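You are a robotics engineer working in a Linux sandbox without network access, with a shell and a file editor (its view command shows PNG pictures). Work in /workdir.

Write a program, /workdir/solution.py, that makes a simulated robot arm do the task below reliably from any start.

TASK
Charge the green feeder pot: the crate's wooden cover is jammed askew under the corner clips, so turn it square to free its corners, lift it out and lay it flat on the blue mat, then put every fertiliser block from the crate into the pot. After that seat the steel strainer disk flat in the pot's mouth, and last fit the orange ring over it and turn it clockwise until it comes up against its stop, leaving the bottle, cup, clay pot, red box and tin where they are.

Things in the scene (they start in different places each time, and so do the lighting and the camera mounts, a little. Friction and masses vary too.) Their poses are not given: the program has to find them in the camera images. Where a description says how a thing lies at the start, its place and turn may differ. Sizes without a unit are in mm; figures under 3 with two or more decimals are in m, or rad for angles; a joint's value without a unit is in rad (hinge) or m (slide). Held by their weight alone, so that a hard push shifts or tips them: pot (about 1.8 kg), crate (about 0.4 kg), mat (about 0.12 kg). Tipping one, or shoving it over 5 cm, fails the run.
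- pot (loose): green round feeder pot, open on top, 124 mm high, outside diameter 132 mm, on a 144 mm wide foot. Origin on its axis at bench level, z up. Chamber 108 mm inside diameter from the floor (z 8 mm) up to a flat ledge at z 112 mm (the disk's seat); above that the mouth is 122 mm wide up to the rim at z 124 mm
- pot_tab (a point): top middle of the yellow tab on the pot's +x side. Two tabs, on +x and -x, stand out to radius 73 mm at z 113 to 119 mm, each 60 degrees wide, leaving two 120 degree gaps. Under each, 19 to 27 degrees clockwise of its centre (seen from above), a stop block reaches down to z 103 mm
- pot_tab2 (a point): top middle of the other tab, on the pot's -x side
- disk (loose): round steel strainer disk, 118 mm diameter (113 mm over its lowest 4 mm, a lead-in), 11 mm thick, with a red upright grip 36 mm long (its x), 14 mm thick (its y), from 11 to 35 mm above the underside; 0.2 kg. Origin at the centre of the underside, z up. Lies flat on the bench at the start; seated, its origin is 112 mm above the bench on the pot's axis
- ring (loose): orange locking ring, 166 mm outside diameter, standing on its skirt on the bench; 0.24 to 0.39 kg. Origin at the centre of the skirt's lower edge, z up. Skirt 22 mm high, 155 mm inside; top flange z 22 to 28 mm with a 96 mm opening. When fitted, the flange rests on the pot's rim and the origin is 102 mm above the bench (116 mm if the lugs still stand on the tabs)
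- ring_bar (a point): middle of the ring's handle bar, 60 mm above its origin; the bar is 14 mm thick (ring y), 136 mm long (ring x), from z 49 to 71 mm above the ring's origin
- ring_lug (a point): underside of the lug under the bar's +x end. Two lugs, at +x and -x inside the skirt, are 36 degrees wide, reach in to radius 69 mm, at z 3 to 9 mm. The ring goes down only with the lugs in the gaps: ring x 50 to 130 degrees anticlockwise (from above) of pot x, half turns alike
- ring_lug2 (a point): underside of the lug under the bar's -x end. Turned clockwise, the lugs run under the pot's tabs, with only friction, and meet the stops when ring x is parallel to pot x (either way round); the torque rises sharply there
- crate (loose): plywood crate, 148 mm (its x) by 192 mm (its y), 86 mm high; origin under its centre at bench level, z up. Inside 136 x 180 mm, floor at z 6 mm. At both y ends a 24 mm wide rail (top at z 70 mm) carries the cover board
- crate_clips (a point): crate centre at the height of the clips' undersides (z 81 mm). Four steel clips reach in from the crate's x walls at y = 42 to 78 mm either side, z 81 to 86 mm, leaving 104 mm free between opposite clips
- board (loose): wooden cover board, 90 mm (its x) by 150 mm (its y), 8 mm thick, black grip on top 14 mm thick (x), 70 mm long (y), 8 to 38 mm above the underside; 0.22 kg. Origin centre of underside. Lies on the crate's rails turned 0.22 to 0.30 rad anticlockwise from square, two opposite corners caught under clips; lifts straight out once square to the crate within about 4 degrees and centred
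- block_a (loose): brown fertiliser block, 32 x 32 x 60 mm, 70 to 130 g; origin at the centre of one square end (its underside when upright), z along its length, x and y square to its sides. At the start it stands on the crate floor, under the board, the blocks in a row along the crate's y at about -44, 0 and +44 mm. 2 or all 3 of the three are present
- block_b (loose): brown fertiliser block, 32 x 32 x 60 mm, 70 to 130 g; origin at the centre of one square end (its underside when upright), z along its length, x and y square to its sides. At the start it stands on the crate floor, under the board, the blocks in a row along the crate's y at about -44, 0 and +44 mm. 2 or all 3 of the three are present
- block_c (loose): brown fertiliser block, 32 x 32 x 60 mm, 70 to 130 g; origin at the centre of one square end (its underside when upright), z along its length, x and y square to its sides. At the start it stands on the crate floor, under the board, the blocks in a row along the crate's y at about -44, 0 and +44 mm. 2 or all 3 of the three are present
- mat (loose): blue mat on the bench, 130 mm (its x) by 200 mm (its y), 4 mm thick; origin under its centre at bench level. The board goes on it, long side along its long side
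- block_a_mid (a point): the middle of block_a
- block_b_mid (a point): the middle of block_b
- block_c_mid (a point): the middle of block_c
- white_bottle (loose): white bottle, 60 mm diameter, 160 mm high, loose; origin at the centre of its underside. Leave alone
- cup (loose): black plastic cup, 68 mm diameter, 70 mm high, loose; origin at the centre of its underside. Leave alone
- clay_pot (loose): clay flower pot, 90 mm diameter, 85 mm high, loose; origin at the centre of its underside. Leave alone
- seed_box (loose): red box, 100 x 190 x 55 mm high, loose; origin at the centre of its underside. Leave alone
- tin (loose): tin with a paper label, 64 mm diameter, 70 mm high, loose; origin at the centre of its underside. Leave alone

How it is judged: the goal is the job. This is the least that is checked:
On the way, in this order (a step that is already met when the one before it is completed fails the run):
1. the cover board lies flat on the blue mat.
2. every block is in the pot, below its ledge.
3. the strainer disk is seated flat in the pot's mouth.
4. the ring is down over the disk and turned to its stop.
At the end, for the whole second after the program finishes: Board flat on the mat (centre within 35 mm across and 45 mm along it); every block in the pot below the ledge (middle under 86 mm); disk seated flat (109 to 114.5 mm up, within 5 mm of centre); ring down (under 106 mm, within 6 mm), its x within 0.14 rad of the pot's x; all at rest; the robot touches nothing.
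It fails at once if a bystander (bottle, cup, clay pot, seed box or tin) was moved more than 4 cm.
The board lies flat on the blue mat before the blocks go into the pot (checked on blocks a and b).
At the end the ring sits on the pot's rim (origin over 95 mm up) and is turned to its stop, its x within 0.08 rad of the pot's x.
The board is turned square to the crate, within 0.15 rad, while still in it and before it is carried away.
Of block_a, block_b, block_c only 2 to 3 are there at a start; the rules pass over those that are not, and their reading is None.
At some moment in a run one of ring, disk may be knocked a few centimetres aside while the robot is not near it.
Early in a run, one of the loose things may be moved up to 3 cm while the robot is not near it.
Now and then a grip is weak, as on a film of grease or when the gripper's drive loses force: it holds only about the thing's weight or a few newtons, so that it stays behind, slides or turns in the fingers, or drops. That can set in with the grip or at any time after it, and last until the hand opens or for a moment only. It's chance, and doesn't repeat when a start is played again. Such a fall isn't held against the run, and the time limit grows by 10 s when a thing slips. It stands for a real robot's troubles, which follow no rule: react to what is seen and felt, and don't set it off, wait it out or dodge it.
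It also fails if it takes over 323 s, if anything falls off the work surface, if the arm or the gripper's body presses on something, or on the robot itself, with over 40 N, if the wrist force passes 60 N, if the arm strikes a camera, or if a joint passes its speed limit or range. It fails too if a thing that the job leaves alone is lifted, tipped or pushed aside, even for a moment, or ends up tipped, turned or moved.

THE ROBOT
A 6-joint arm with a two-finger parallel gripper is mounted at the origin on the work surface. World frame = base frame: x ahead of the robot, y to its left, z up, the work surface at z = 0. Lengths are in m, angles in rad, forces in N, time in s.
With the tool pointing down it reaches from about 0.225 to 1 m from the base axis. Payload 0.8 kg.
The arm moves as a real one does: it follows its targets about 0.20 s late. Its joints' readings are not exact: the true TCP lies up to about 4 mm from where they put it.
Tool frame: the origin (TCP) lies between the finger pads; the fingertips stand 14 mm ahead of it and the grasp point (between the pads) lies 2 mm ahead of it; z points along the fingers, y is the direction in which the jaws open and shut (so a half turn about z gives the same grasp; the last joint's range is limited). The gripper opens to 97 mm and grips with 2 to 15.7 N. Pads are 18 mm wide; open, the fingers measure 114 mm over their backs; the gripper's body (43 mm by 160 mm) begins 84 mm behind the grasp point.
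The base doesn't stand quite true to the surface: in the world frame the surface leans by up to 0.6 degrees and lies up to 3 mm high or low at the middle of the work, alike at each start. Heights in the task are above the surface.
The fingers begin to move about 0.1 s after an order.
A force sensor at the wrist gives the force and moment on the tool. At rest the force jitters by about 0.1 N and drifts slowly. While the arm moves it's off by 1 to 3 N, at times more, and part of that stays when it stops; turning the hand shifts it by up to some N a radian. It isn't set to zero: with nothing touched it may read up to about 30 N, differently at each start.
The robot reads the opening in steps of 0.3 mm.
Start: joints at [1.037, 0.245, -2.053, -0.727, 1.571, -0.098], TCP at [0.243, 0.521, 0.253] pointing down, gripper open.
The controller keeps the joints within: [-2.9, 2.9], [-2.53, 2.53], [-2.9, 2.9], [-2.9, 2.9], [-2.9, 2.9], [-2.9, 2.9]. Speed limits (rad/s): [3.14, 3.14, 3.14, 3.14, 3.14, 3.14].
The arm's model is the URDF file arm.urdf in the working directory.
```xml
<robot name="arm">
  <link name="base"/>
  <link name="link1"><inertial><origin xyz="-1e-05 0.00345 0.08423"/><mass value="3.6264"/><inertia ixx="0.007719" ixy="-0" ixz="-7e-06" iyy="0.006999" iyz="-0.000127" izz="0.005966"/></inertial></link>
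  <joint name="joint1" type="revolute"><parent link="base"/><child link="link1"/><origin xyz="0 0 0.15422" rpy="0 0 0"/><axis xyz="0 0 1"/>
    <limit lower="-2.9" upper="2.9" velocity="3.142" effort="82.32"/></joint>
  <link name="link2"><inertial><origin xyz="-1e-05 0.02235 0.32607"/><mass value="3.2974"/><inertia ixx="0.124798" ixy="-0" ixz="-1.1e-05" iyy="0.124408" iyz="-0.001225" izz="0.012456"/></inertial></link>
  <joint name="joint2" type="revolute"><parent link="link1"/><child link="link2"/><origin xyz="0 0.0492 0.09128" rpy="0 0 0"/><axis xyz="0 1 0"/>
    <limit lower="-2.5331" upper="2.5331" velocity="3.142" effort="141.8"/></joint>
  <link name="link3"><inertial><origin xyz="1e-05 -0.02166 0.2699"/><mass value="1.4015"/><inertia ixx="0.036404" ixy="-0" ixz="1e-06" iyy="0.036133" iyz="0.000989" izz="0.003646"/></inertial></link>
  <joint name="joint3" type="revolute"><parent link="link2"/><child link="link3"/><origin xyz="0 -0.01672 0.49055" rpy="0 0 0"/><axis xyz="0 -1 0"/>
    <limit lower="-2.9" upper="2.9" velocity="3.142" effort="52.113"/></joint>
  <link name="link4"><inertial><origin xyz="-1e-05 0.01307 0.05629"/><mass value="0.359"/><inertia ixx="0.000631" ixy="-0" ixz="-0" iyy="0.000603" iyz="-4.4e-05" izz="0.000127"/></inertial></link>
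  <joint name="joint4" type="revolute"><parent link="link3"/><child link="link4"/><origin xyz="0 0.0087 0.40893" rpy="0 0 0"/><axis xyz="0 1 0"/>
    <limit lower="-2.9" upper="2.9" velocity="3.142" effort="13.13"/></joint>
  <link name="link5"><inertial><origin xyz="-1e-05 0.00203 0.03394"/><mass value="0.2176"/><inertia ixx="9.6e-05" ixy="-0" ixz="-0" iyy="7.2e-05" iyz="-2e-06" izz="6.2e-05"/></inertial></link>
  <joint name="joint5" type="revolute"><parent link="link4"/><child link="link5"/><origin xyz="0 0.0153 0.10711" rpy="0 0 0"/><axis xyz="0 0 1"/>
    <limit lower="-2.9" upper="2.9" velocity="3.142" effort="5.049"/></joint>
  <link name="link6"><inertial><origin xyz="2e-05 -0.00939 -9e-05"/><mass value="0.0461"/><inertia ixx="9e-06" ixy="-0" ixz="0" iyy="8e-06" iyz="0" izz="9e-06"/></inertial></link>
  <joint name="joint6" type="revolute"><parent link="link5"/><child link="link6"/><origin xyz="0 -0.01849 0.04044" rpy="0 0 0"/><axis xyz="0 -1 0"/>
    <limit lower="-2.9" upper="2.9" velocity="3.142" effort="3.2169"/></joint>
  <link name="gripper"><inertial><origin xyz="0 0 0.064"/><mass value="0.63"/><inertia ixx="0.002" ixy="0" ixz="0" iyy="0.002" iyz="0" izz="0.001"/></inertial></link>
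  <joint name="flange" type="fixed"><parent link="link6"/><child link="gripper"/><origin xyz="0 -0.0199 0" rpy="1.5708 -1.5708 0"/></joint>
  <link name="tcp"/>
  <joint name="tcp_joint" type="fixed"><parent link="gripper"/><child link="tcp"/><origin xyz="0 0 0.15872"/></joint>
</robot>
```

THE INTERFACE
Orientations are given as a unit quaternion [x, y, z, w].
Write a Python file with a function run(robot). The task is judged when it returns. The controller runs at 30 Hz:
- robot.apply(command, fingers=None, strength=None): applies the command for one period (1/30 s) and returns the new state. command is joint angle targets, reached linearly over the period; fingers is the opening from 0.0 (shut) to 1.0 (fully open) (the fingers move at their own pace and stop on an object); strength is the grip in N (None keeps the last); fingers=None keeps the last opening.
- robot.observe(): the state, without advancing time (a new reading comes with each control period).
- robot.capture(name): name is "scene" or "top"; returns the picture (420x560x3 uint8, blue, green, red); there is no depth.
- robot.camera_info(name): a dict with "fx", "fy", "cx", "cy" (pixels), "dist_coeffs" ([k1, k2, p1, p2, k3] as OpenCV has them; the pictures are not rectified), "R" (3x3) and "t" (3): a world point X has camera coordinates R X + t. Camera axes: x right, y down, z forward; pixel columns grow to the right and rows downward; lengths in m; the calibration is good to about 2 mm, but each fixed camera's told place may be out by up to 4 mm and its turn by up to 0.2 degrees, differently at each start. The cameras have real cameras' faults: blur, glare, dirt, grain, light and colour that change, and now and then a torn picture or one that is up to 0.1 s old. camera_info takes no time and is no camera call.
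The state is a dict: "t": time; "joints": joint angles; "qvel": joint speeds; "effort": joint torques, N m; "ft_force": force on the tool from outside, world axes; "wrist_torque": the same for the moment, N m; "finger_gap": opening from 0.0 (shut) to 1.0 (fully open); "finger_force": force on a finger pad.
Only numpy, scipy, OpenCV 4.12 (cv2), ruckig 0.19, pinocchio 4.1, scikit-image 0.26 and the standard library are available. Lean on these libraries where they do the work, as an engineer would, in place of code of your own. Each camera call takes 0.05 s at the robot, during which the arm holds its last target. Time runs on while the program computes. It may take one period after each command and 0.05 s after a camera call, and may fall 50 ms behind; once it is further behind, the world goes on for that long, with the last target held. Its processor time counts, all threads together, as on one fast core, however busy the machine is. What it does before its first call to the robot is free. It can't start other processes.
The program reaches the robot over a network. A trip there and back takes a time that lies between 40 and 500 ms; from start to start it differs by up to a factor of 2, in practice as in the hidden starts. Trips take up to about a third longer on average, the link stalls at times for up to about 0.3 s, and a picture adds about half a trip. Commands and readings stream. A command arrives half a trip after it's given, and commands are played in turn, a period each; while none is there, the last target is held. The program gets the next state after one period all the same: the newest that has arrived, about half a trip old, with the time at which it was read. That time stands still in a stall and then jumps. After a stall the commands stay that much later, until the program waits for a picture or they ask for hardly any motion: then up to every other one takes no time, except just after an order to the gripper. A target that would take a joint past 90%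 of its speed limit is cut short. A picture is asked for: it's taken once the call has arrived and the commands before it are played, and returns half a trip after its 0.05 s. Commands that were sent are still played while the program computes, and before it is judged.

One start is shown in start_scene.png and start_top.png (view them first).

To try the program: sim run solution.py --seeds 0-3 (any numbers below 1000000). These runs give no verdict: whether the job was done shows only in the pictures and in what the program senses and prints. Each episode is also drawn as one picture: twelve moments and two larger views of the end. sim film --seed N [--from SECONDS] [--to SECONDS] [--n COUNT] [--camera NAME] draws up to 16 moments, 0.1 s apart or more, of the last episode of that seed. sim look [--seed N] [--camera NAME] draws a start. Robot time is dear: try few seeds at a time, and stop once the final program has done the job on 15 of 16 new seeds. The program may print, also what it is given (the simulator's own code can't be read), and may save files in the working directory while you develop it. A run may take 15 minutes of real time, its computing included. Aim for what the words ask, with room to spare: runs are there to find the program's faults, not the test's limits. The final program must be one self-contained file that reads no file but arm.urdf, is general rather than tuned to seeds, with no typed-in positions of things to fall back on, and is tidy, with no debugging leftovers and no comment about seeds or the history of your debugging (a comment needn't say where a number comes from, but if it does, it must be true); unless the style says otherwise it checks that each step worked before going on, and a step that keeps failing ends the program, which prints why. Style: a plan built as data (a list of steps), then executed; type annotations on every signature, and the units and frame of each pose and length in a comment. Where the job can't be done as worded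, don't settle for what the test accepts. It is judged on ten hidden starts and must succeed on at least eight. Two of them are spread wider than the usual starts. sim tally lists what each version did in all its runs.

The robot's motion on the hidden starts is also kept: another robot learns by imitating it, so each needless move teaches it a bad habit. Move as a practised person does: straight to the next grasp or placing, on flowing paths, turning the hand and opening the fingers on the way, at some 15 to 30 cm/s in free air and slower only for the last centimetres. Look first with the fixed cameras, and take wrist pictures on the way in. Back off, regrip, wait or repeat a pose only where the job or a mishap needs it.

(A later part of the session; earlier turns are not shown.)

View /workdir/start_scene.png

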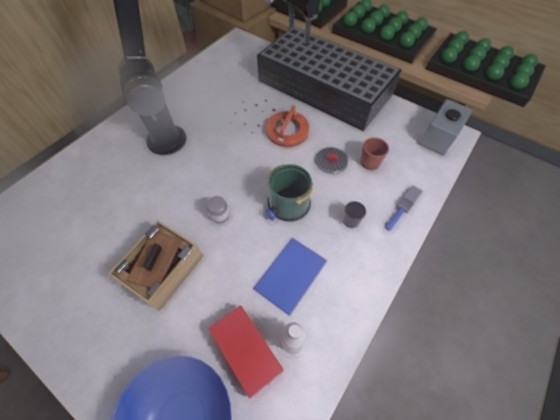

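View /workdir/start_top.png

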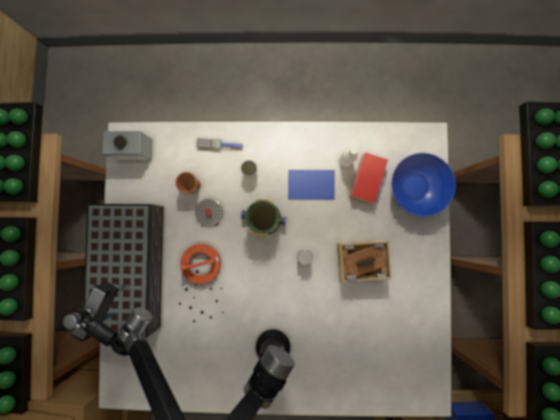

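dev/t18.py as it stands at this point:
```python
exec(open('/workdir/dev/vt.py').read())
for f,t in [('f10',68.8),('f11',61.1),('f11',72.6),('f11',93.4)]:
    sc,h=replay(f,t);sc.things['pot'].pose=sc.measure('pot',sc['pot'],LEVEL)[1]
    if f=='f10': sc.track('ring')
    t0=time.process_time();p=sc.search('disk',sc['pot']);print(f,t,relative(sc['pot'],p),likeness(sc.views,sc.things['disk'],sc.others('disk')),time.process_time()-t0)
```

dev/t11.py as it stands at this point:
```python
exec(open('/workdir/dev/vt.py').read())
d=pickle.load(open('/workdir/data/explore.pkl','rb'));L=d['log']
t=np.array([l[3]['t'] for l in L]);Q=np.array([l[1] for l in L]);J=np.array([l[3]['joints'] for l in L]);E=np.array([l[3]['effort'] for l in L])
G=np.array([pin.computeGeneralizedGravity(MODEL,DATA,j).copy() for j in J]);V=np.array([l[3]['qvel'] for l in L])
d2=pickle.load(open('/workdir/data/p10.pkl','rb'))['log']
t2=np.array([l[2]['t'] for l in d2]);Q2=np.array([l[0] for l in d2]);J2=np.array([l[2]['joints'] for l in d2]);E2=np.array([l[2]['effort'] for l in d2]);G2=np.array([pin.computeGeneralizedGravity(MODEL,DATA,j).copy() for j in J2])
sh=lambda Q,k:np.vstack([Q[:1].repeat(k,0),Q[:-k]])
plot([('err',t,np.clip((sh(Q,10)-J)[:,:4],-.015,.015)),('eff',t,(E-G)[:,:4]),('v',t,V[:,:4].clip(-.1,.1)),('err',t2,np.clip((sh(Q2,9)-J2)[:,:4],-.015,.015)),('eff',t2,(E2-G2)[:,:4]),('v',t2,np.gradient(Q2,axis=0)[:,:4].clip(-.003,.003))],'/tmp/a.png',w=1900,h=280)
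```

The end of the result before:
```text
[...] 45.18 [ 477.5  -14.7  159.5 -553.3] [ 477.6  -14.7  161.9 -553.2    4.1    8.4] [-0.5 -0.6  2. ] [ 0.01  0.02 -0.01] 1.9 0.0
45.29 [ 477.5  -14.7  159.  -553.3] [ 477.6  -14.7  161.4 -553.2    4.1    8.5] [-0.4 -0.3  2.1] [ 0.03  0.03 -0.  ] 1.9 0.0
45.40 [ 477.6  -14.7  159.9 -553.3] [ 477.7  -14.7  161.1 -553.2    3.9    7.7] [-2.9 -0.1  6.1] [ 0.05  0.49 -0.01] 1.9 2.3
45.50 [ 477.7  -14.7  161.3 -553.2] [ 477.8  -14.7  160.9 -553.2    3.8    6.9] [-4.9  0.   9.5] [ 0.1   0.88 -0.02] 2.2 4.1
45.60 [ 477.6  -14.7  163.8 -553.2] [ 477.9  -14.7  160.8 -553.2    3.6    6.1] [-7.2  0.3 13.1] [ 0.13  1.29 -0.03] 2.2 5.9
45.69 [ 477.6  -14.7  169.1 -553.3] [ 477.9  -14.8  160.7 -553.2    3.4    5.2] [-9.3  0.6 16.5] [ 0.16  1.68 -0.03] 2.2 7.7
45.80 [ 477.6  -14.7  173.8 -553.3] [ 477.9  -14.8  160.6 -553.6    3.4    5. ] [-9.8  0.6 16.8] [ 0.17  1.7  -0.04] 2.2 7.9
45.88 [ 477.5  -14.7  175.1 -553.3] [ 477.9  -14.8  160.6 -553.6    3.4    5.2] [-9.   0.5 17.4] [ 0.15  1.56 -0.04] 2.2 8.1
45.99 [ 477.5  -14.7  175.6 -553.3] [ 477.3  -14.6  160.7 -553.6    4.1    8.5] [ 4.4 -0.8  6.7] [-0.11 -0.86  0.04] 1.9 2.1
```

```bash
cd /workdir; cat > dev/t24.py <<'E'
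exec(open('/workdir/dev/vt.py').read())
rows=[]
for f,t in (('f9',37.3),('f11',37.5),('f12',53.2)):
    sc,h=replay(f,t);H=sc.hist
    print(f,[c.correction for c in sc.cameras.values()])
    r=[]
    for k in (-4,-3,-2,-1):
        sc.views=H[k][1];sc.refresh('pot')
        print(' pot',H[k][0]['t'],sc['pot'][:4],[ (fit([v],sc.things['pot'],(.01,.01,0,0,0,0),sc.others('pot'))-sc['pot'])[:2]*1e3 for v in sc.views],sc.in_sight(sc.things['pot']))
        if k==-4: sc.refresh('disk')
        if k<-1: print('   disk',[ (fit([v],sc.things['disk'],(.01,.01,0,0.1,0,0),sc.others('disk')))[:4]*1e3 for v in sc.views],'hand',H[k][2][:4]*1e3)
        if k==-4: r.append(show(sc.views,sc.things['disk'],sc.others('disk'),260))
        if k==-2: r.append(show(sc.views,sc.things['disk'],sc.others('disk'),260))
    e=Body('disk',compose(h,pose(z=-.029)));print(' held',h[:4],[(fit([v],e,(.01,.01,0,0,0,0),sc.others('disk'))-e.pose)[:2]*1e3 for v in sc.views])
    r.append(show(sc.views,e,sc.others('disk'),260));rows.append(np.hstack(r))
cv2.imwrite('/tmp/a.png',np.vstack(rows))
E
python dev/t24.py
```

View /tmp/a.png

```text
f9 [array([-0.5507, -0.6327,  0.9696,  1.0973, -0.1603,  0.649 ]), array([-0.1585, -0.3822, -0.6113,  1.0384,  0.2167, -0.1729])]
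 pot 30.1917 [ 0.6122  0.0755 -0.0016  0.2631] [array([-2.4405, -3.4909]), array([-2.1325, -1.6338])] [0.36768667169486047, 0.6140091024156411]
   disk [array([ 666.9196,  248.6591,   -1.3748, 1670.8373]), array([ 668.5589,  249.9529,   -1.3748, 1774.0846])] hand [587.737   56.4852  54.8205 613.3087]
 pot 32.8417 [ 0.6111  0.0732 -0.0016  0.2606] [array([0.4044, 0.4182]), array([-0.6094, -0.3327])] [0.9193670339166127, 0.9999730523592659]
   disk [array([ 666.7114,  246.2669,   -1.3748, 1730.2239]), array([ 668.4868,  250.3678,   -1.3748, 1785.2122])] hand [ 668.4034  249.4548   79.1993 1705.4413]
 pot 34.5333 [ 0.6106  0.0737 -0.0016  0.2593] [array([0.0486, 0.2586]), array([-0.5945, -0.4226])] [0.8955417454741962, 0.9999730094466937]
   disk [array([ 666.325 ,  243.6248,   -1.3748, 1675.8347]), array([ 666.5878,  249.8892,   -1.3748, 1732.2461])] hand [ 667.6959  249.3324   27.4256 1698.521 ]
 pot 37.2833 [ 0.6111  0.076  -0.0016  0.2567] [array([0.2962, 2.728 ]), array([-0.6356, -1.9817])] [0.4651150232206502, 0.9191812960116496]
 held [0.6101 0.0796 0.1805 1.6986] [array([-0.2828,  4.4822]), array([-0.1347,  0.111 ])]
f11 [array([ 0.5788,  0.0797, -0.7746, -0.435 ,  0.2699,  0.8166]), array([-0.8082, -0.2604, -0.6645, -0.8566, -0.6078, -0.6043])]
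 pot 29.2583 [ 0.4761 -0.0171 -0.0008  2.6658] [array([ 2.2108, -0.1567]), array([0.7841, 3.0282])] [0.2284490346810633, 0.4190447986215809]
   disk [array([ 660.9825,  312.2052,   -1.1148, 2754.0886]), array([ 662.2467,  307.0637,   -1.1148, 2625.2021])] hand [506.4191 -16.7137  54.9754 -68.4376]
 pot 32.425 [ 0.4768 -0.0159 -0.0008  2.6654] [array([-0.1344, -0.1787]), array([0.2668, 1.119 ])] [0.999941228327946, 0.9999731088821362]
   disk [array([ 661.2252,  313.7381,   -1.1148, 2626.8524]), array([ 663.5108,  307.581 ,   -1.1148, 2605.8438])] hand [ 662.6371  309.599    79.3607 -657.1583]
 pot 34.1167 [ 0.4771 -0.0152 -0.0008  2.6621] [array([ 0.2623, -0.3525]), array([0.0216, 0.3728])] [0.9999413970932959, 0.999973083548665]
   disk [array([ 663.1869,  310.748 ,   -1.1148, 2726.2549]), array([ 661.6482,  299.5005,   -1.1148, 2713.7061])] hand [ 661.5739  309.2772   27.8142 -553.2846]
 pot 37.4833 [ 0.4773 -0.0142 -0.0008  2.6631] [array([0.2345, 0.2473]), array([-0.3109,  0.2135])] [0.26796696538393955, 0.9194282176218807]
 held [ 0.4775 -0.0085  0.1813 -0.5532] [array([-1.2663, -0.4656]), array([-1.7465,  1.0877])]
f12 [array([ 0.1235,  0.0868,  0.5011,  0.212 , -1.4407,  0.0465]), array([ 0.0339,  0.1903,  0.0685, -0.8114, -0.1576, -0.2104])]
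 pot 44.775 [ 0.4772 -0.0471 -0.001   2.8005] [array([-1.496 , -0.3117]), array([-0.8347, -0.9718])] [0.252822695035461, 0.37929024081115337]
   disk [array([ 344.9295,  324.6538,    1.592 , 1967.1357]), array([ 347.2114,  315.6267,    1.592 , 1987.5124])] hand [ 500.656   -63.7447   54.895  -588.7439]
 pot 48.1583 [ 0.4762 -0.0475 -0.001   2.8048] [array([-0.2678,  0.0051]), array([-0.0232, -0.0586])] [0.9999433652375829, 0.999974654027475]
   disk [array([ 349.4032,  312.2464,    1.592 , 1994.1593]), array([ 347.4846,  315.4693,    1.592 , 2026.3019])] hand [  347.2852   319.0453    82.0445 -1138.8512]
 pot 49.9 [ 0.4761 -0.0475 -0.001   2.805 ] [array([-0.0423,  0.0477]), array([ 0.1449, -0.1492])] [0.9999433748584371, 0.9999746585236056]
   disk [array([ 349.4371,  310.1744,    1.592 , 1992.0486]), array([ 348.8349,  316.9781,    1.592 , 1950.5982])] hand [  346.3591   318.9262    30.68   -1159.7035]
 pot 53.2083 [ 0.4764 -0.0478 -0.001   2.8091] [array([ 1.7261, -0.3629]), array([-0.1906,  0.1113])] [0.3513850337053192, 0.9176992271633093]
 held [ 0.4769 -0.0417  0.1812 -1.1597] [array([ 1.5563, -4.4676]), array([-1.0947, -0.6361])]
```

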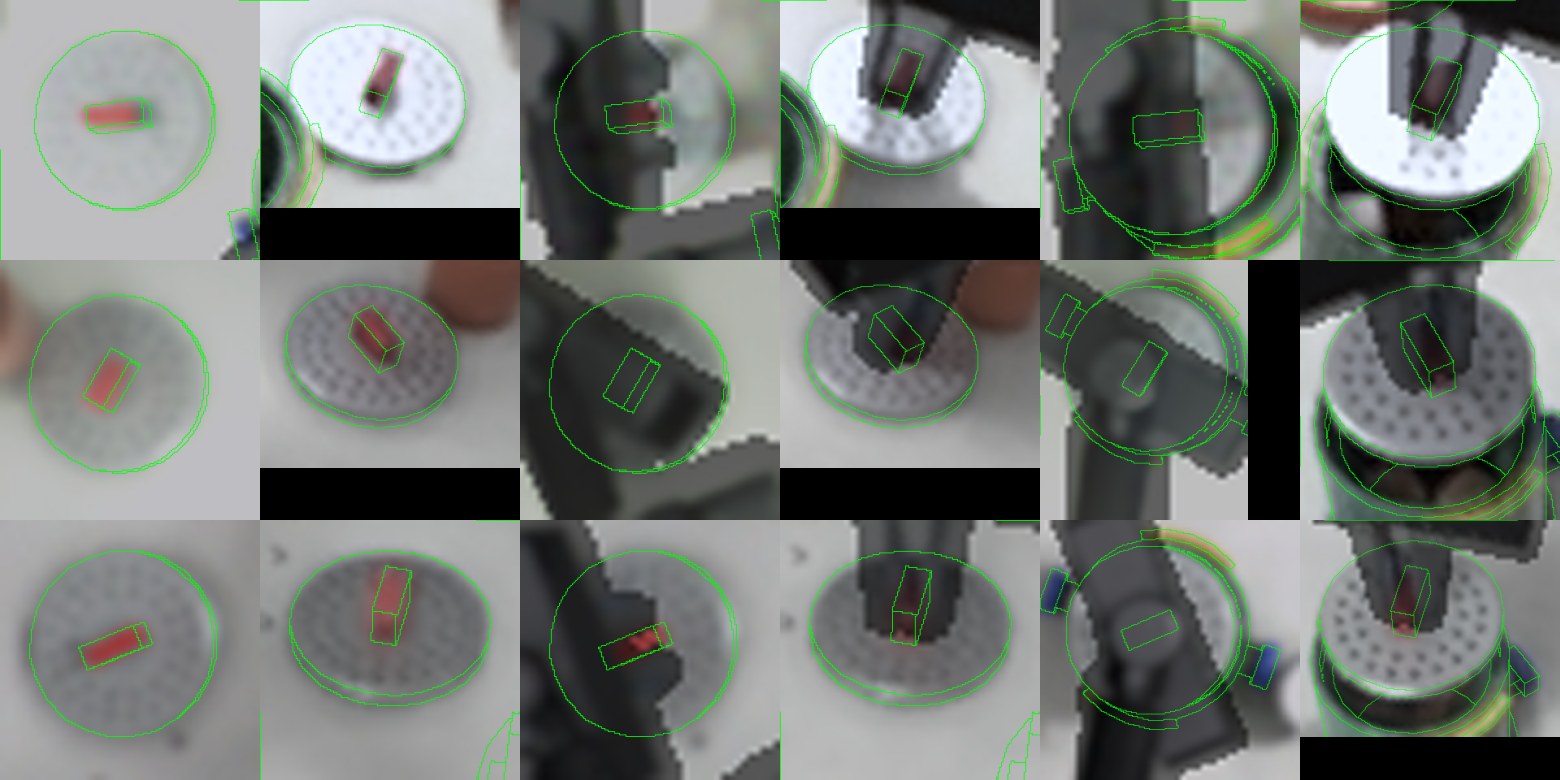

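```bash
cd /workdir; sim film --seed 10 --from 42 --to 59 --n 4 --camera top; sim film --seed 10 --from 42 --to 59 --n 4 --camera scene; python - <<'E'
import cv2,numpy as np
a=cv2.imread('pics/part_3_10.png');b=cv2.imread('pics/part_4_10.png');print(a.shape)
h,w=a.shape[0]//2,a.shape[1]//2
def c(im,i,x,y): 
    t=im[i//2*h:i//2*h+h,i%2*w:i%2*w+w];return cv2.resize(cv2.getRectSubPix(t,(100,100),(x*w,y*h)),None,fx=4,fy=4,interpolation=cv2.INTER_CUBIC)
cv2.imwrite('/tmp/a.png',np.vstack([np.hstack([c(a,i,.478,.51) for i in range(4)]),np.hstack([c(b,i,.513,.44) for i in range(4)])]))
E
```

View /tmp/a.png

```text
picture: /workdir/pics/part_3_10.png
picture: /workdir/pics/part_4_10.png
(900, 1200, 3)
```

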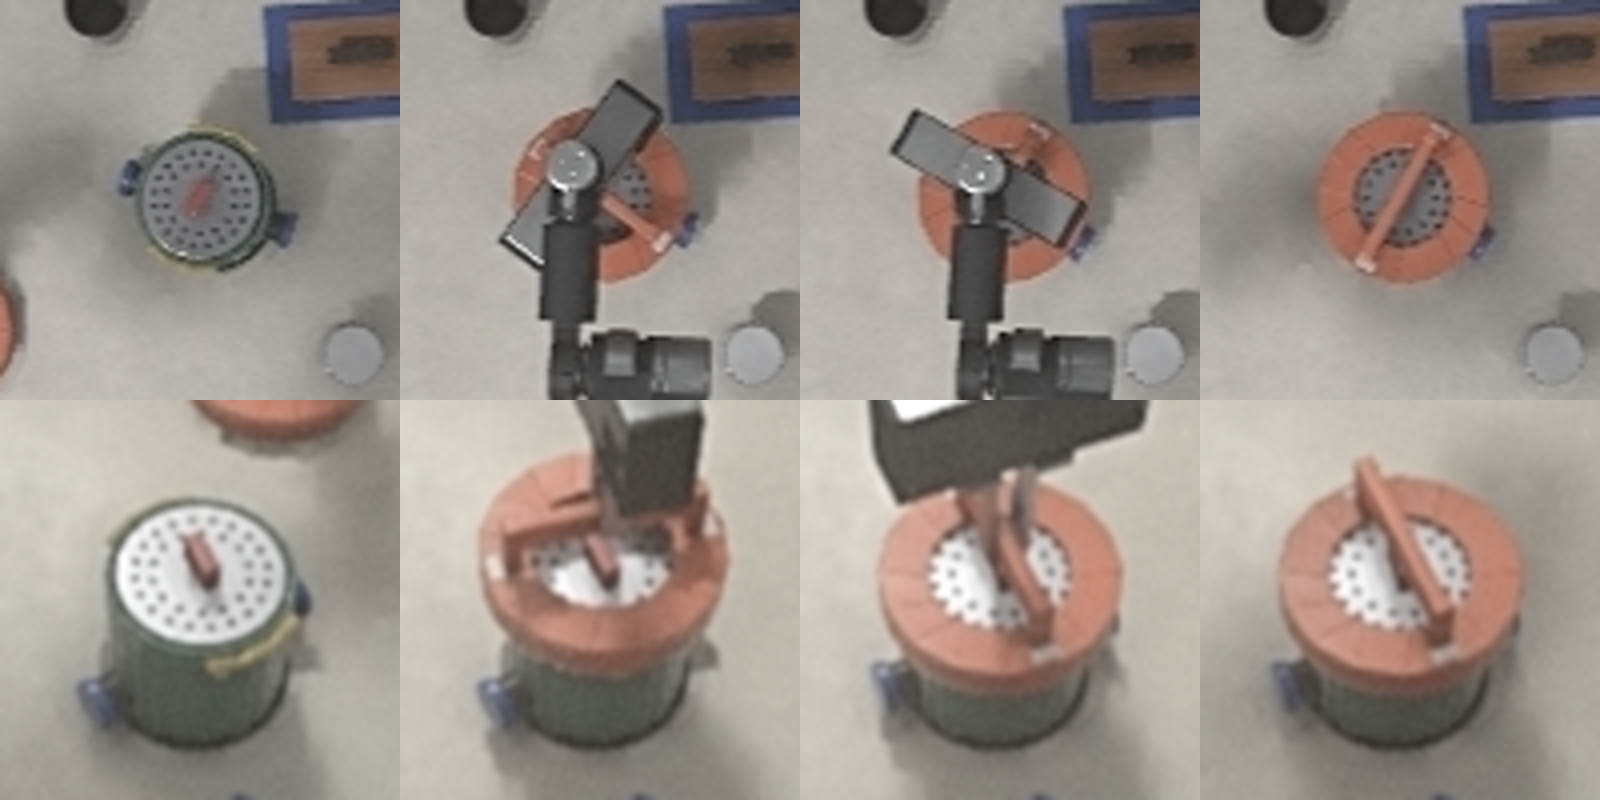

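```bash
cd /workdir; ls data | grep -v '^s'; cat > dev/t25.py <<'E'
exec(open('/workdir/dev/vt.py').read())
import glob
for f in sorted(glob.glob('data/[a-r]*.pkl')):
    try: d=pickle.load(open(f,'rb'));L=d['log']
    except Exception as e: continue
    if not L: continue
    P=[hand_pose(o['joints'],0) for q,_,o in L]
    I=[i for i,(p,l) in enumerate(zip(P,L)) if .16<p[2]<.172 and l[2]['finger_force']>10 and l[2]['t']>40 and abs(l[2]['qvel'][5])>.02 and abs(l[2]['finger_gap']*97-14)<2]
    if len(I)>30:
        print(f)
        for i in range(I[0],min(I[-1]+12,len(L)),3):o=L[i][2];print('%.2f %.3f'%(o['t'],P[i][3]),np.round(o['ft_force'],1),np.round(o['wrist_torque'],2),'%.1f'%(o['finger_gap']*97))
        sc,h=replay(f[5:-4],200)
        for k in(-3,-2):
            sc.views=sc.hist[k][1];sc.refresh('pot')
        sc.views=sc.hist[-1][1];sc.things['ring'].pose=compose(h,pose(z=-.066));sc.things['disk'].pose=above_bench(sc['pot'],.112);sc.refit('ring',sc['ring'],LEVEL)
        for dy in (0,-.2,.2): print(sc['pot'],sc.measure('pot',sc['pot']+pose(yaw=dy),(.002,.002,0,.3,0,0),True))
E
python dev/t25.py | head -150
```

```text
b0.pkl
b1.pkl
b10.pkl
b11.pkl
b12.pkl
b13.pkl
b8.pkl
b9.pkl
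explore.pkl
f1.pkl
f10.pkl
f11.pkl
f12.pkl
f9.pkl
obs.pkl
one.pkl
p10.pkl
p21.pkl
p24.pkl
p7.pkl
res.pkl
Traceback (most recent call last):
  File "/workdir/dev/t25.py", line 7, in <module>
    P=[hand_pose(o['joints'],0) for q,_,o in L]
                                    ^^^^^
ValueError: too many values to unpack (expected 3)
```

```bash
cd /workdir; sed -i "s#data/\[a-r\]\*.pkl#data/f*.pkl#" dev/t25.py; python dev/t25.py | head -150
```

```text
data/f1.pkl
44.03 -0.845 [-8.7 -2.5 -4.3] [ 0.01  0.05 -0.16] 13.9
44.11 -0.846 [-8.5 -2.8 -4. ] [ 0.01  0.05 -0.14] 13.9
44.22 -0.847 [-8.6 -3.  -4.4] [ 0.03  0.05 -0.15] 13.9
44.33 -0.848 [-8.5 -2.8 -4.6] [ 0.01  0.04 -0.13] 13.9
44.42 -0.848 [-8.8 -2.7 -4.2] [ 0.02  0.06 -0.15] 13.9
44.51 -0.848 [-8.3 -2.4 -4.4] [ 0.01  0.06 -0.15] 13.9
44.62 -0.848 [-8.1 -2.9 -4.5] [ 0.02  0.05 -0.13] 13.9
44.73 -0.848 [-8.6 -2.7 -4.8] [ 0.03  0.06 -0.15] 13.9
44.83 -0.848 [-8.4 -2.9 -4.5] [ 0.02  0.05 -0.14] 13.9
44.92 -0.848 [-8.6 -2.9 -4.6] [ 0.01  0.07 -0.15] 13.9
45.02 -0.848 [-8.2 -2.9 -4.4] [ 0.01  0.07 -0.15] 13.9
45.12 -0.848 [-8.6 -2.6 -4.3] [ 0.02  0.05 -0.14] 13.9
45.23 -0.848 [-8.6 -3.  -4.4] [ 0.01  0.05 -0.16] 13.9
45.33 -0.848 [-8.4 -2.7 -4.5] [ 0.03  0.07 -0.15] 13.9
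45.41 -0.848 [-8.1 -2.4 -4.3] [ 0.03  0.06 -0.13] 13.9
46.10 -0.848 [-8.2 -2.7 -2.5] [ 0.02  0.05 -0.14] 44.1
46.21 -0.848 [-8.4 -3.  -2.5] [ 0.04  0.06 -0.14] 44.1
46.30 -0.848 [-8.4 -2.8 -2.5] [ 0.03  0.05 -0.15] 44.1
46.41 -0.848 [-8.7 -2.1 -2.6] [ 0.02  0.05 -0.15] 44.1
46.50 -0.848 [-9.  -2.5 -2.6] [ 0.04  0.06 -0.15] 44.1
46.61 -0.861 [-9.3 -3.3 -2.2] [-0.02  0.06 -0.15] 44.1
46.72 -0.894 [-8.2 -3.3 -3.1] [-0.02  0.05 -0.16] 44.1
46.80 -0.934 [-8.3 -3.4 -2.2] [-0.    0.05 -0.15] 44.1
46.91 -0.997 [-9.6 -2.  -2.5] [ 0.02  0.06 -0.15] 44.1
47.02 -1.066 [-9.4 -1.  -2. ] [ 0.05  0.05 -0.15] 44.1
47.11 -1.129 [-8.1 -0.5 -2.8] [ 0.03  0.05 -0.13] 44.1
47.22 -1.204 [-9.9 -0.4 -1.2] [ 0.03  0.03 -0.15] 44.1
47.30 -1.262 [-9.6  0.1 -1.8] [ 0.06  0.05 -0.14] 44.1
47.41 -1.330 [-7.4 -0.1 -0.8] [ 0.07  0.01 -0.15] 44.1
47.51 -1.375 [-7.2  1.2 -1. ] [ 0.08  0.02 -0.13] 44.1
47.61 -1.401 [-8.4  0.4 -2.5] [ 0.06  0.05 -0.14] 44.1
48.30 -1.416 [-8.2  0.7 -2.4] [ 0.04  0.04 -0.13] 44.1
48.40 -1.416 [-7.9  0.8 -2.2] [ 0.06  0.03 -0.14] 44.1
48.50 -1.416 [-8.   0.8 -2.2] [ 0.04  0.02 -0.13] 44.1
48.60 -1.416 [-8.3  0.5 -2. ] [ 0.03  0.03 -0.15] 44.1
48.70 -1.416 [-8.3  0.6 -2.2] [ 0.04  0.04 -0.13] 44.1
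48.78 -1.416 [-7.7  0.4 -2.3] [ 0.05  0.04 -0.15] 44.1
48.89 -1.416 [-8.1  0.3 -2.2] [ 0.05  0.03 -0.14] 44.1
49.00 -1.416 [-7.9  0.7 -2.3] [ 0.04  0.04 -0.14] 44.1
49.10 -1.416 [-8.2  0.2 -2.4] [ 0.04  0.03 -0.13] 44.1
49.21 -1.416 [-8.3  0.6 -2.5] [ 0.03  0.04 -0.14] 44.1
49.31 -1.418 [-8.   0.6 -2.7] [ 0.05  0.03 -0.13] 44.1
50.14 -1.420 [-8.2 -0.4 -0.9] [-0.06  0.08 -0.16] 13.9
50.25 -1.420 [-8.  -0.4 -1.1] [-0.07  0.08 -0.16] 13.9
50.35 -1.420 [-8.2 -0.5 -1.1] [-0.07  0.1  -0.15] 13.9
50.45 -1.419 [-6.2  0.8  0.9] [ 0.12 -0.28 -0.17] 13.9
50.55 -1.419 [-8.4 -0.  -7.2] [-0.02  0.07 -0.13] 13.9
50.63 -1.419 [-7.5  1.5 -5.9] [ 0.06 -0.01 -0.15] 13.9
50.75 -1.419 [-9.   0.3 -6.5] [ 0.03  0.05 -0.13] 13.9
50.85 -1.419 [-7.7  0.7 -5.4] [ 0.04  0.   -0.13] 13.9
50.93 -1.418 [-7.2  1.4 -4.5] [ 0.06  0.01 -0.16] 13.9
51.05 -1.407 [-8.9  0.7 -5.3] [ 0.08  0.01 -0.14] 13.9
51.16 -1.363 [-10.    1.4  -4.9] [ 0.08  0.02 -0.16] 13.9
51.24 -1.299 [-8.9  0.5 -6.2] [ 0.07  0.04 -0.16] 13.9
51.36 -1.181 [-7.2 -0.8 -4.6] [ 0.06 -0.01 -0.15] 13.9
51.44 -1.084 [-8.7 -1.3 -4.7] [ 0.06  0.01 -0.15] 13.9
51.55 -0.949 [-7.8 -2.7 -5.1] [ 0.03  0.04 -0.15] 13.9
51.65 -0.821 [-8.8 -2.6 -5.3] [ 0.01  0.05 -0.15] 13.9
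51.76 -0.681 [-7.9 -2.6 -4.8] [ 0.02  0.04 -0.15] 13.9
51.84 -0.573 [-7.2 -4.9 -4.2] [ 0.01  0.05 -0.14] 13.9
51.93 -0.454 [-8.2 -5.  -5.8] [ 0.01  0.05 -0.14] 13.9
52.05 -0.302 [-8.1 -5.3 -5.4] [-0.01  0.06 -0.15] 13.9
52.14 -0.183 [-6.6 -6.5 -5.5] [-0.    0.05 -0.15] 13.9
52.25 -0.042 [-6.4 -6.  -5.1] [-0.02  0.06 -0.14] 13.9
52.35 0.088 [-4.6 -5.7 -5.3] [-0.03  0.05 -0.12] 13.9
52.45 0.218 [-4.8 -6.8 -5.2] [-0.03  0.04 -0.12] 13.9
52.55 0.348 [-2.8 -7.6 -4.8] [-0.03  0.04 -0.12] 13.9
52.64 0.467 [-3.1 -8.5 -5. ] [-0.03  0.04 -0.11] 13.9
52.75 0.608 [-2.1 -7.1 -5.7] [-0.06  0.03 -0.1 ] 13.9
52.85 0.738 [-1.1 -6.1 -5. ] [-0.05  0.03 -0.09] 13.9
52.95 0.868 [ 0.1 -7.1 -5.7] [-0.06  0.01 -0.09] 13.9
53.05 0.998 [-0.4 -6.  -5.7] [-0.05  0.02 -0.09] 13.9
53.15 1.128 [ 1.1 -5.3 -5.3] [-0.06 -0.   -0.09] 13.9
53.25 1.258 [ 1.8 -5.6 -5.6] [-0.06 -0.   -0.09] 13.9
53.35 1.387 [ 2.8 -5.  -5.5] [-0.05  0.   -0.08] 13.9
53.45 1.506 [ 2.1 -4.8 -4.4] [-0.08 -0.01 -0.06] 13.9
53.55 1.599 [ 3.2 -3.5 -5.9] [-0.09 -0.01 -0.05] 13.9
53.65 1.656 [ 2.6 -3.9 -5.2] [-0.08 -0.01 -0.04] 13.9
53.74 1.681 [ 2.2 -3.  -5.7] [-0.03 -0.02 -0.05] 13.9
53.84 1.693 [ 2.9 -3.7 -6. ] [-0.06 -0.01 -0.06] 13.9
54.58 1.701 [ 2.8 -3.5 -5.6] [-0.06 -0.01 -0.05] 13.9
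54.68 1.701 [ 3.  -3.4 -5.8] [-0.05  0.01 -0.04] 13.9
54.78 1.701 [ 3.  -3.6 -5.5] [-0.04 -0.01 -0.06] 13.9
54.89 1.701 [ 3.  -3.4 -5.6] [-0.06 -0.01 -0.06] 13.9
54.98 1.701 [ 2.9 -3.1 -5.7] [-0.06 -0.02 -0.06] 13.9
55.08 1.702 [ 2.5 -3.2 -5.2] [-0.05 -0.01 -0.07] 13.9
55.18 1.704 [ 2.5 -3.2 -5.7] [-0.07  0.01 -0.05] 13.9
55.28 1.705 [ 3.5 -3.4 -5.2] [-0.05 -0.01 -0.06] 13.9
55.38 1.707 [ 2.8 -3.3 -5.4] [-0.04 -0.   -0.06] 13.9
55.49 1.708 [ 3.  -3.4 -5.8] [-0.06 -0.02 -0.06] 13.9
55.58 1.708 [ 3.2 -3.2 -5.3] [-0.06 -0.02 -0.07] 13.9
55.68 1.709 [ 3.  -3.1 -5.6] [-0.05 -0.01 -0.08] 13.9
55.79 1.709 [ 3.  -3.6 -5.5] [-0.05 -0.03 -0.05] 13.9
55.89 1.709 [ 2.8 -3.2 -5.6] [-0.03 -0.   -0.06] 13.9
55.98 1.709 [ 3.  -3.5 -5.5] [-0.06 -0.01 -0.06] 13.9
56.09 1.709 [ 3.3 -3.2 -5.3] [-0.05 -0.01 -0.06] 13.9
56.19 1.709 [ 3.  -3.  -5.2] [-0.05 -0.02 -0.06] 13.9
56.29 1.709 [ 2.7 -3.5 -5.6] [-0.05 -0.01 -0.06] 13.9
56.39 1.709 [ 3.  -3.5 -5.7] [-0.05 -0.02 -0.06] 13.9
56.48 1.709 [ 3.2 -3.7 -5.6] [-0.05 -0.   -0.07] 13.9
56.58 1.709 [ 3.2 -3.6 -5.8] [-0.06 -0.02 -0.07] 13.9
56.68 1.709 [ 2.9 -3.6 -5.9] [-0.05 -0.01 -0.06] 13.9
56.78 1.709 [ 3.  -3.4 -5.7] [-0.06 -0.01 -0.06] 13.9
56.88 1.709 [ 3.1 -3.5 -5.2] [-0.05 -0.01 -0.06] 13.9
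56.98 1.709 [ 2.7 -3.3 -5.3] [-0.04 -0.   -0.05] 13.9
57.08 1.709 [ 2.8 -3.4 -5.4] [-0.05 -0.01 -0.05] 13.9
57.17 1.709 [ 2.9 -3.2 -5.3] [-0.05 -0.02 -0.05] 13.9
57.28 1.700 [ 3.1 -3.  -6. ] [-0.05 -0.   -0.06] 13.9
57.38 1.668 [ 2.7 -3.8 -4.6] [-0.09 -0.02 -0.04] 13.9
57.48 1.609 [ 2.4 -3.9 -4.3] [-0.11  0.02 -0.04] 13.9
57.58 1.532 [ 2.4 -4.7 -4.2] [-0.13  0.07 -0.04] 13.9
57.67 1.460 [ 2.7 -5.2 -3. ] [-0.1   0.09 -0.03] 13.9
57.77 1.363 [ 2.4 -4.7 -2.1] [-0.06  0.1  -0.02] 13.9
57.89 1.256 [ 1.7 -5.  -0.6] [-0.06  0.1   0.01] 13.9
57.98 1.172 [ 0.8 -5.8 -0.5] [-0.06  0.11 -0.  ] 13.9
58.08 1.080 [ 0.7 -6.8  0.8] [-0.04  0.1   0.02] 13.9
58.18 0.988 [-0.5 -6.6  1.1] [-0.04  0.1   0.01] 13.9
58.28 0.896 [-0.2 -6.   1.6] [-0.03  0.11  0.05] 13.9
58.38 0.805 [-0.2 -7.   3.4] [-0.02  0.1   0.03] 13.9
58.48 0.727 [-1.8 -7.3  3.6] [0.   0.11 0.05] 13.9
58.59 0.650 [-0.5 -7.2  4. ] [-0.01  0.12  0.05] 13.9
58.68 0.612 [-1.5 -7.9  4.2] [-0.01  0.08  0.05] 13.9
58.78 0.584 [-2. -7.  3.] [-0.01  0.17  0.04] 13.9
58.88 0.564 [-1.9 -7.3  3.1] [-0.02  0.13  0.04] 13.9
58.98 0.547 [-2.5 -7.2  2.7] [-0.01  0.13  0.04] 13.9
59.08 0.532 [-2.6 -7.5  2.8] [0.   0.13 0.02] 13.9
59.17 0.518 [-2.3 -7.2  3.1] [-0.01  0.12  0.04] 13.9
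59.28 0.501 [-2.4 -6.8  3.2] [-0.01  0.14  0.04] 13.9
59.38 0.487 [-2.6 -7.1  3.3] [-0.    0.12  0.03] 13.9
59.48 0.471 [-2.3 -7.1  3. ] [-0.01  0.15  0.04] 13.9
59.58 0.458 [-2.3 -7.7  2.7] [-0.13  0.08  0.12] 13.9
59.68 0.443 [-2.8 -9.2  2.7] [-0.43  0.06  0.25] 14.2
59.78 0.428 [-2.8 -9.5  2.6] [-0.45  0.03  0.28] 14.2
60.40 0.446 [-3.  -7.5 -2.5] [-0.05  0.06 -0.13] 43.8
60.51 0.447 [-3.2 -7.7 -2.5] [-0.05  0.06 -0.12] 44.1
60.60 0.447 [-3.2 -7.5 -2.6] [-0.04  0.05 -0.12] 44.1
60.69 0.447 [-3.  -7.6 -2.6] [-0.04  0.06 -0.12] 44.1
[ 0.4923  0.0734 -0.0006  0.4521  0.004   0.0085] (0.1267921597587428, array([ 0.4957,  0.0683, -0.0006,  0.3378,  0.004 ,  0.0085]))
[ 0.4923  0.0734 -0.0006  0.4521  0.004   0.0085] (0.13950217620924077, array([ 0.4954,  0.069 , -0.0006,  0.2641,  0.004 ,  0.0085]))
[ 0.4923  0.0734 -0.0006  0.4521  0.004   0.0085] (0.10014311711997569, array([ 0.4962,  0.067 , -0.0006,  0.6226,  0.004 ,  0.0085]))
```

```bash
cd /workdir; cat > dev/t26.py <<'E'
exec(open('/workdir/dev/vt.py').read())
sc,h=replay('f1',200);print([round(s['t'],1) for s,_,_ in sc.hist])
for k in(-3,):
    sc.views=sc.hist[k][1];print(sc.measure('pot',sc['pot'],LEVEL))
sc.views=sc.hist[-1][1];sc.things['ring'].pose=above_bench(h,.102);sc.things['disk'].pose=above_bench(sc['pot'],.112);sc.refit('ring',sc['ring'],LEVEL)
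for dy in (0,-.2,.2): print(sc['pot'],sc['ring'],sc.measure('pot',sc['pot']+pose(yaw=dy),(.002,.002,0,.3,0,0),True))
cv2.imwrite('/tmp/a.png',show(sc.views,sc.things['pot'],sc.others('pot'),600))
E
python dev/t26.py
```

View /tmp/a.png

```text
[0.4, 5.1, 6.8, 11.4, 15.3, 19.4, 23.4, 27.6, 31.5, 36.2, 38.7, 40.4, 43.2, 46.0, 48.1, 49.8, 54.4, 60.4, 61.9]
(0.04855086439092525, array([ 0.49  ,  0.0731, -0.0006,  0.4283,  0.004 ,  0.0085]))
[ 0.4923  0.0734 -0.0006  0.4521  0.004   0.0085] [0.4894 0.0733 0.1014 0.4371 0.004  0.0085] (0.7696328882180755, array([ 0.4907,  0.073 , -0.0006,  0.4045,  0.004 ,  0.0085]))
[ 0.4923  0.0734 -0.0006  0.4521  0.004   0.0085] [0.4894 0.0733 0.1014 0.4371 0.004  0.0085] (0.750794680805945, array([ 0.4905,  0.0725, -0.0006,  0.3243,  0.004 ,  0.0085]))
[ 0.4923  0.0734 -0.0006  0.4521  0.004   0.0085] [0.4894 0.0733 0.1014 0.4371 0.004  0.0085] (0.7231838969795059, array([ 0.4908,  0.0722, -0.0006,  0.5658,  0.004 ,  0.0085]))
```

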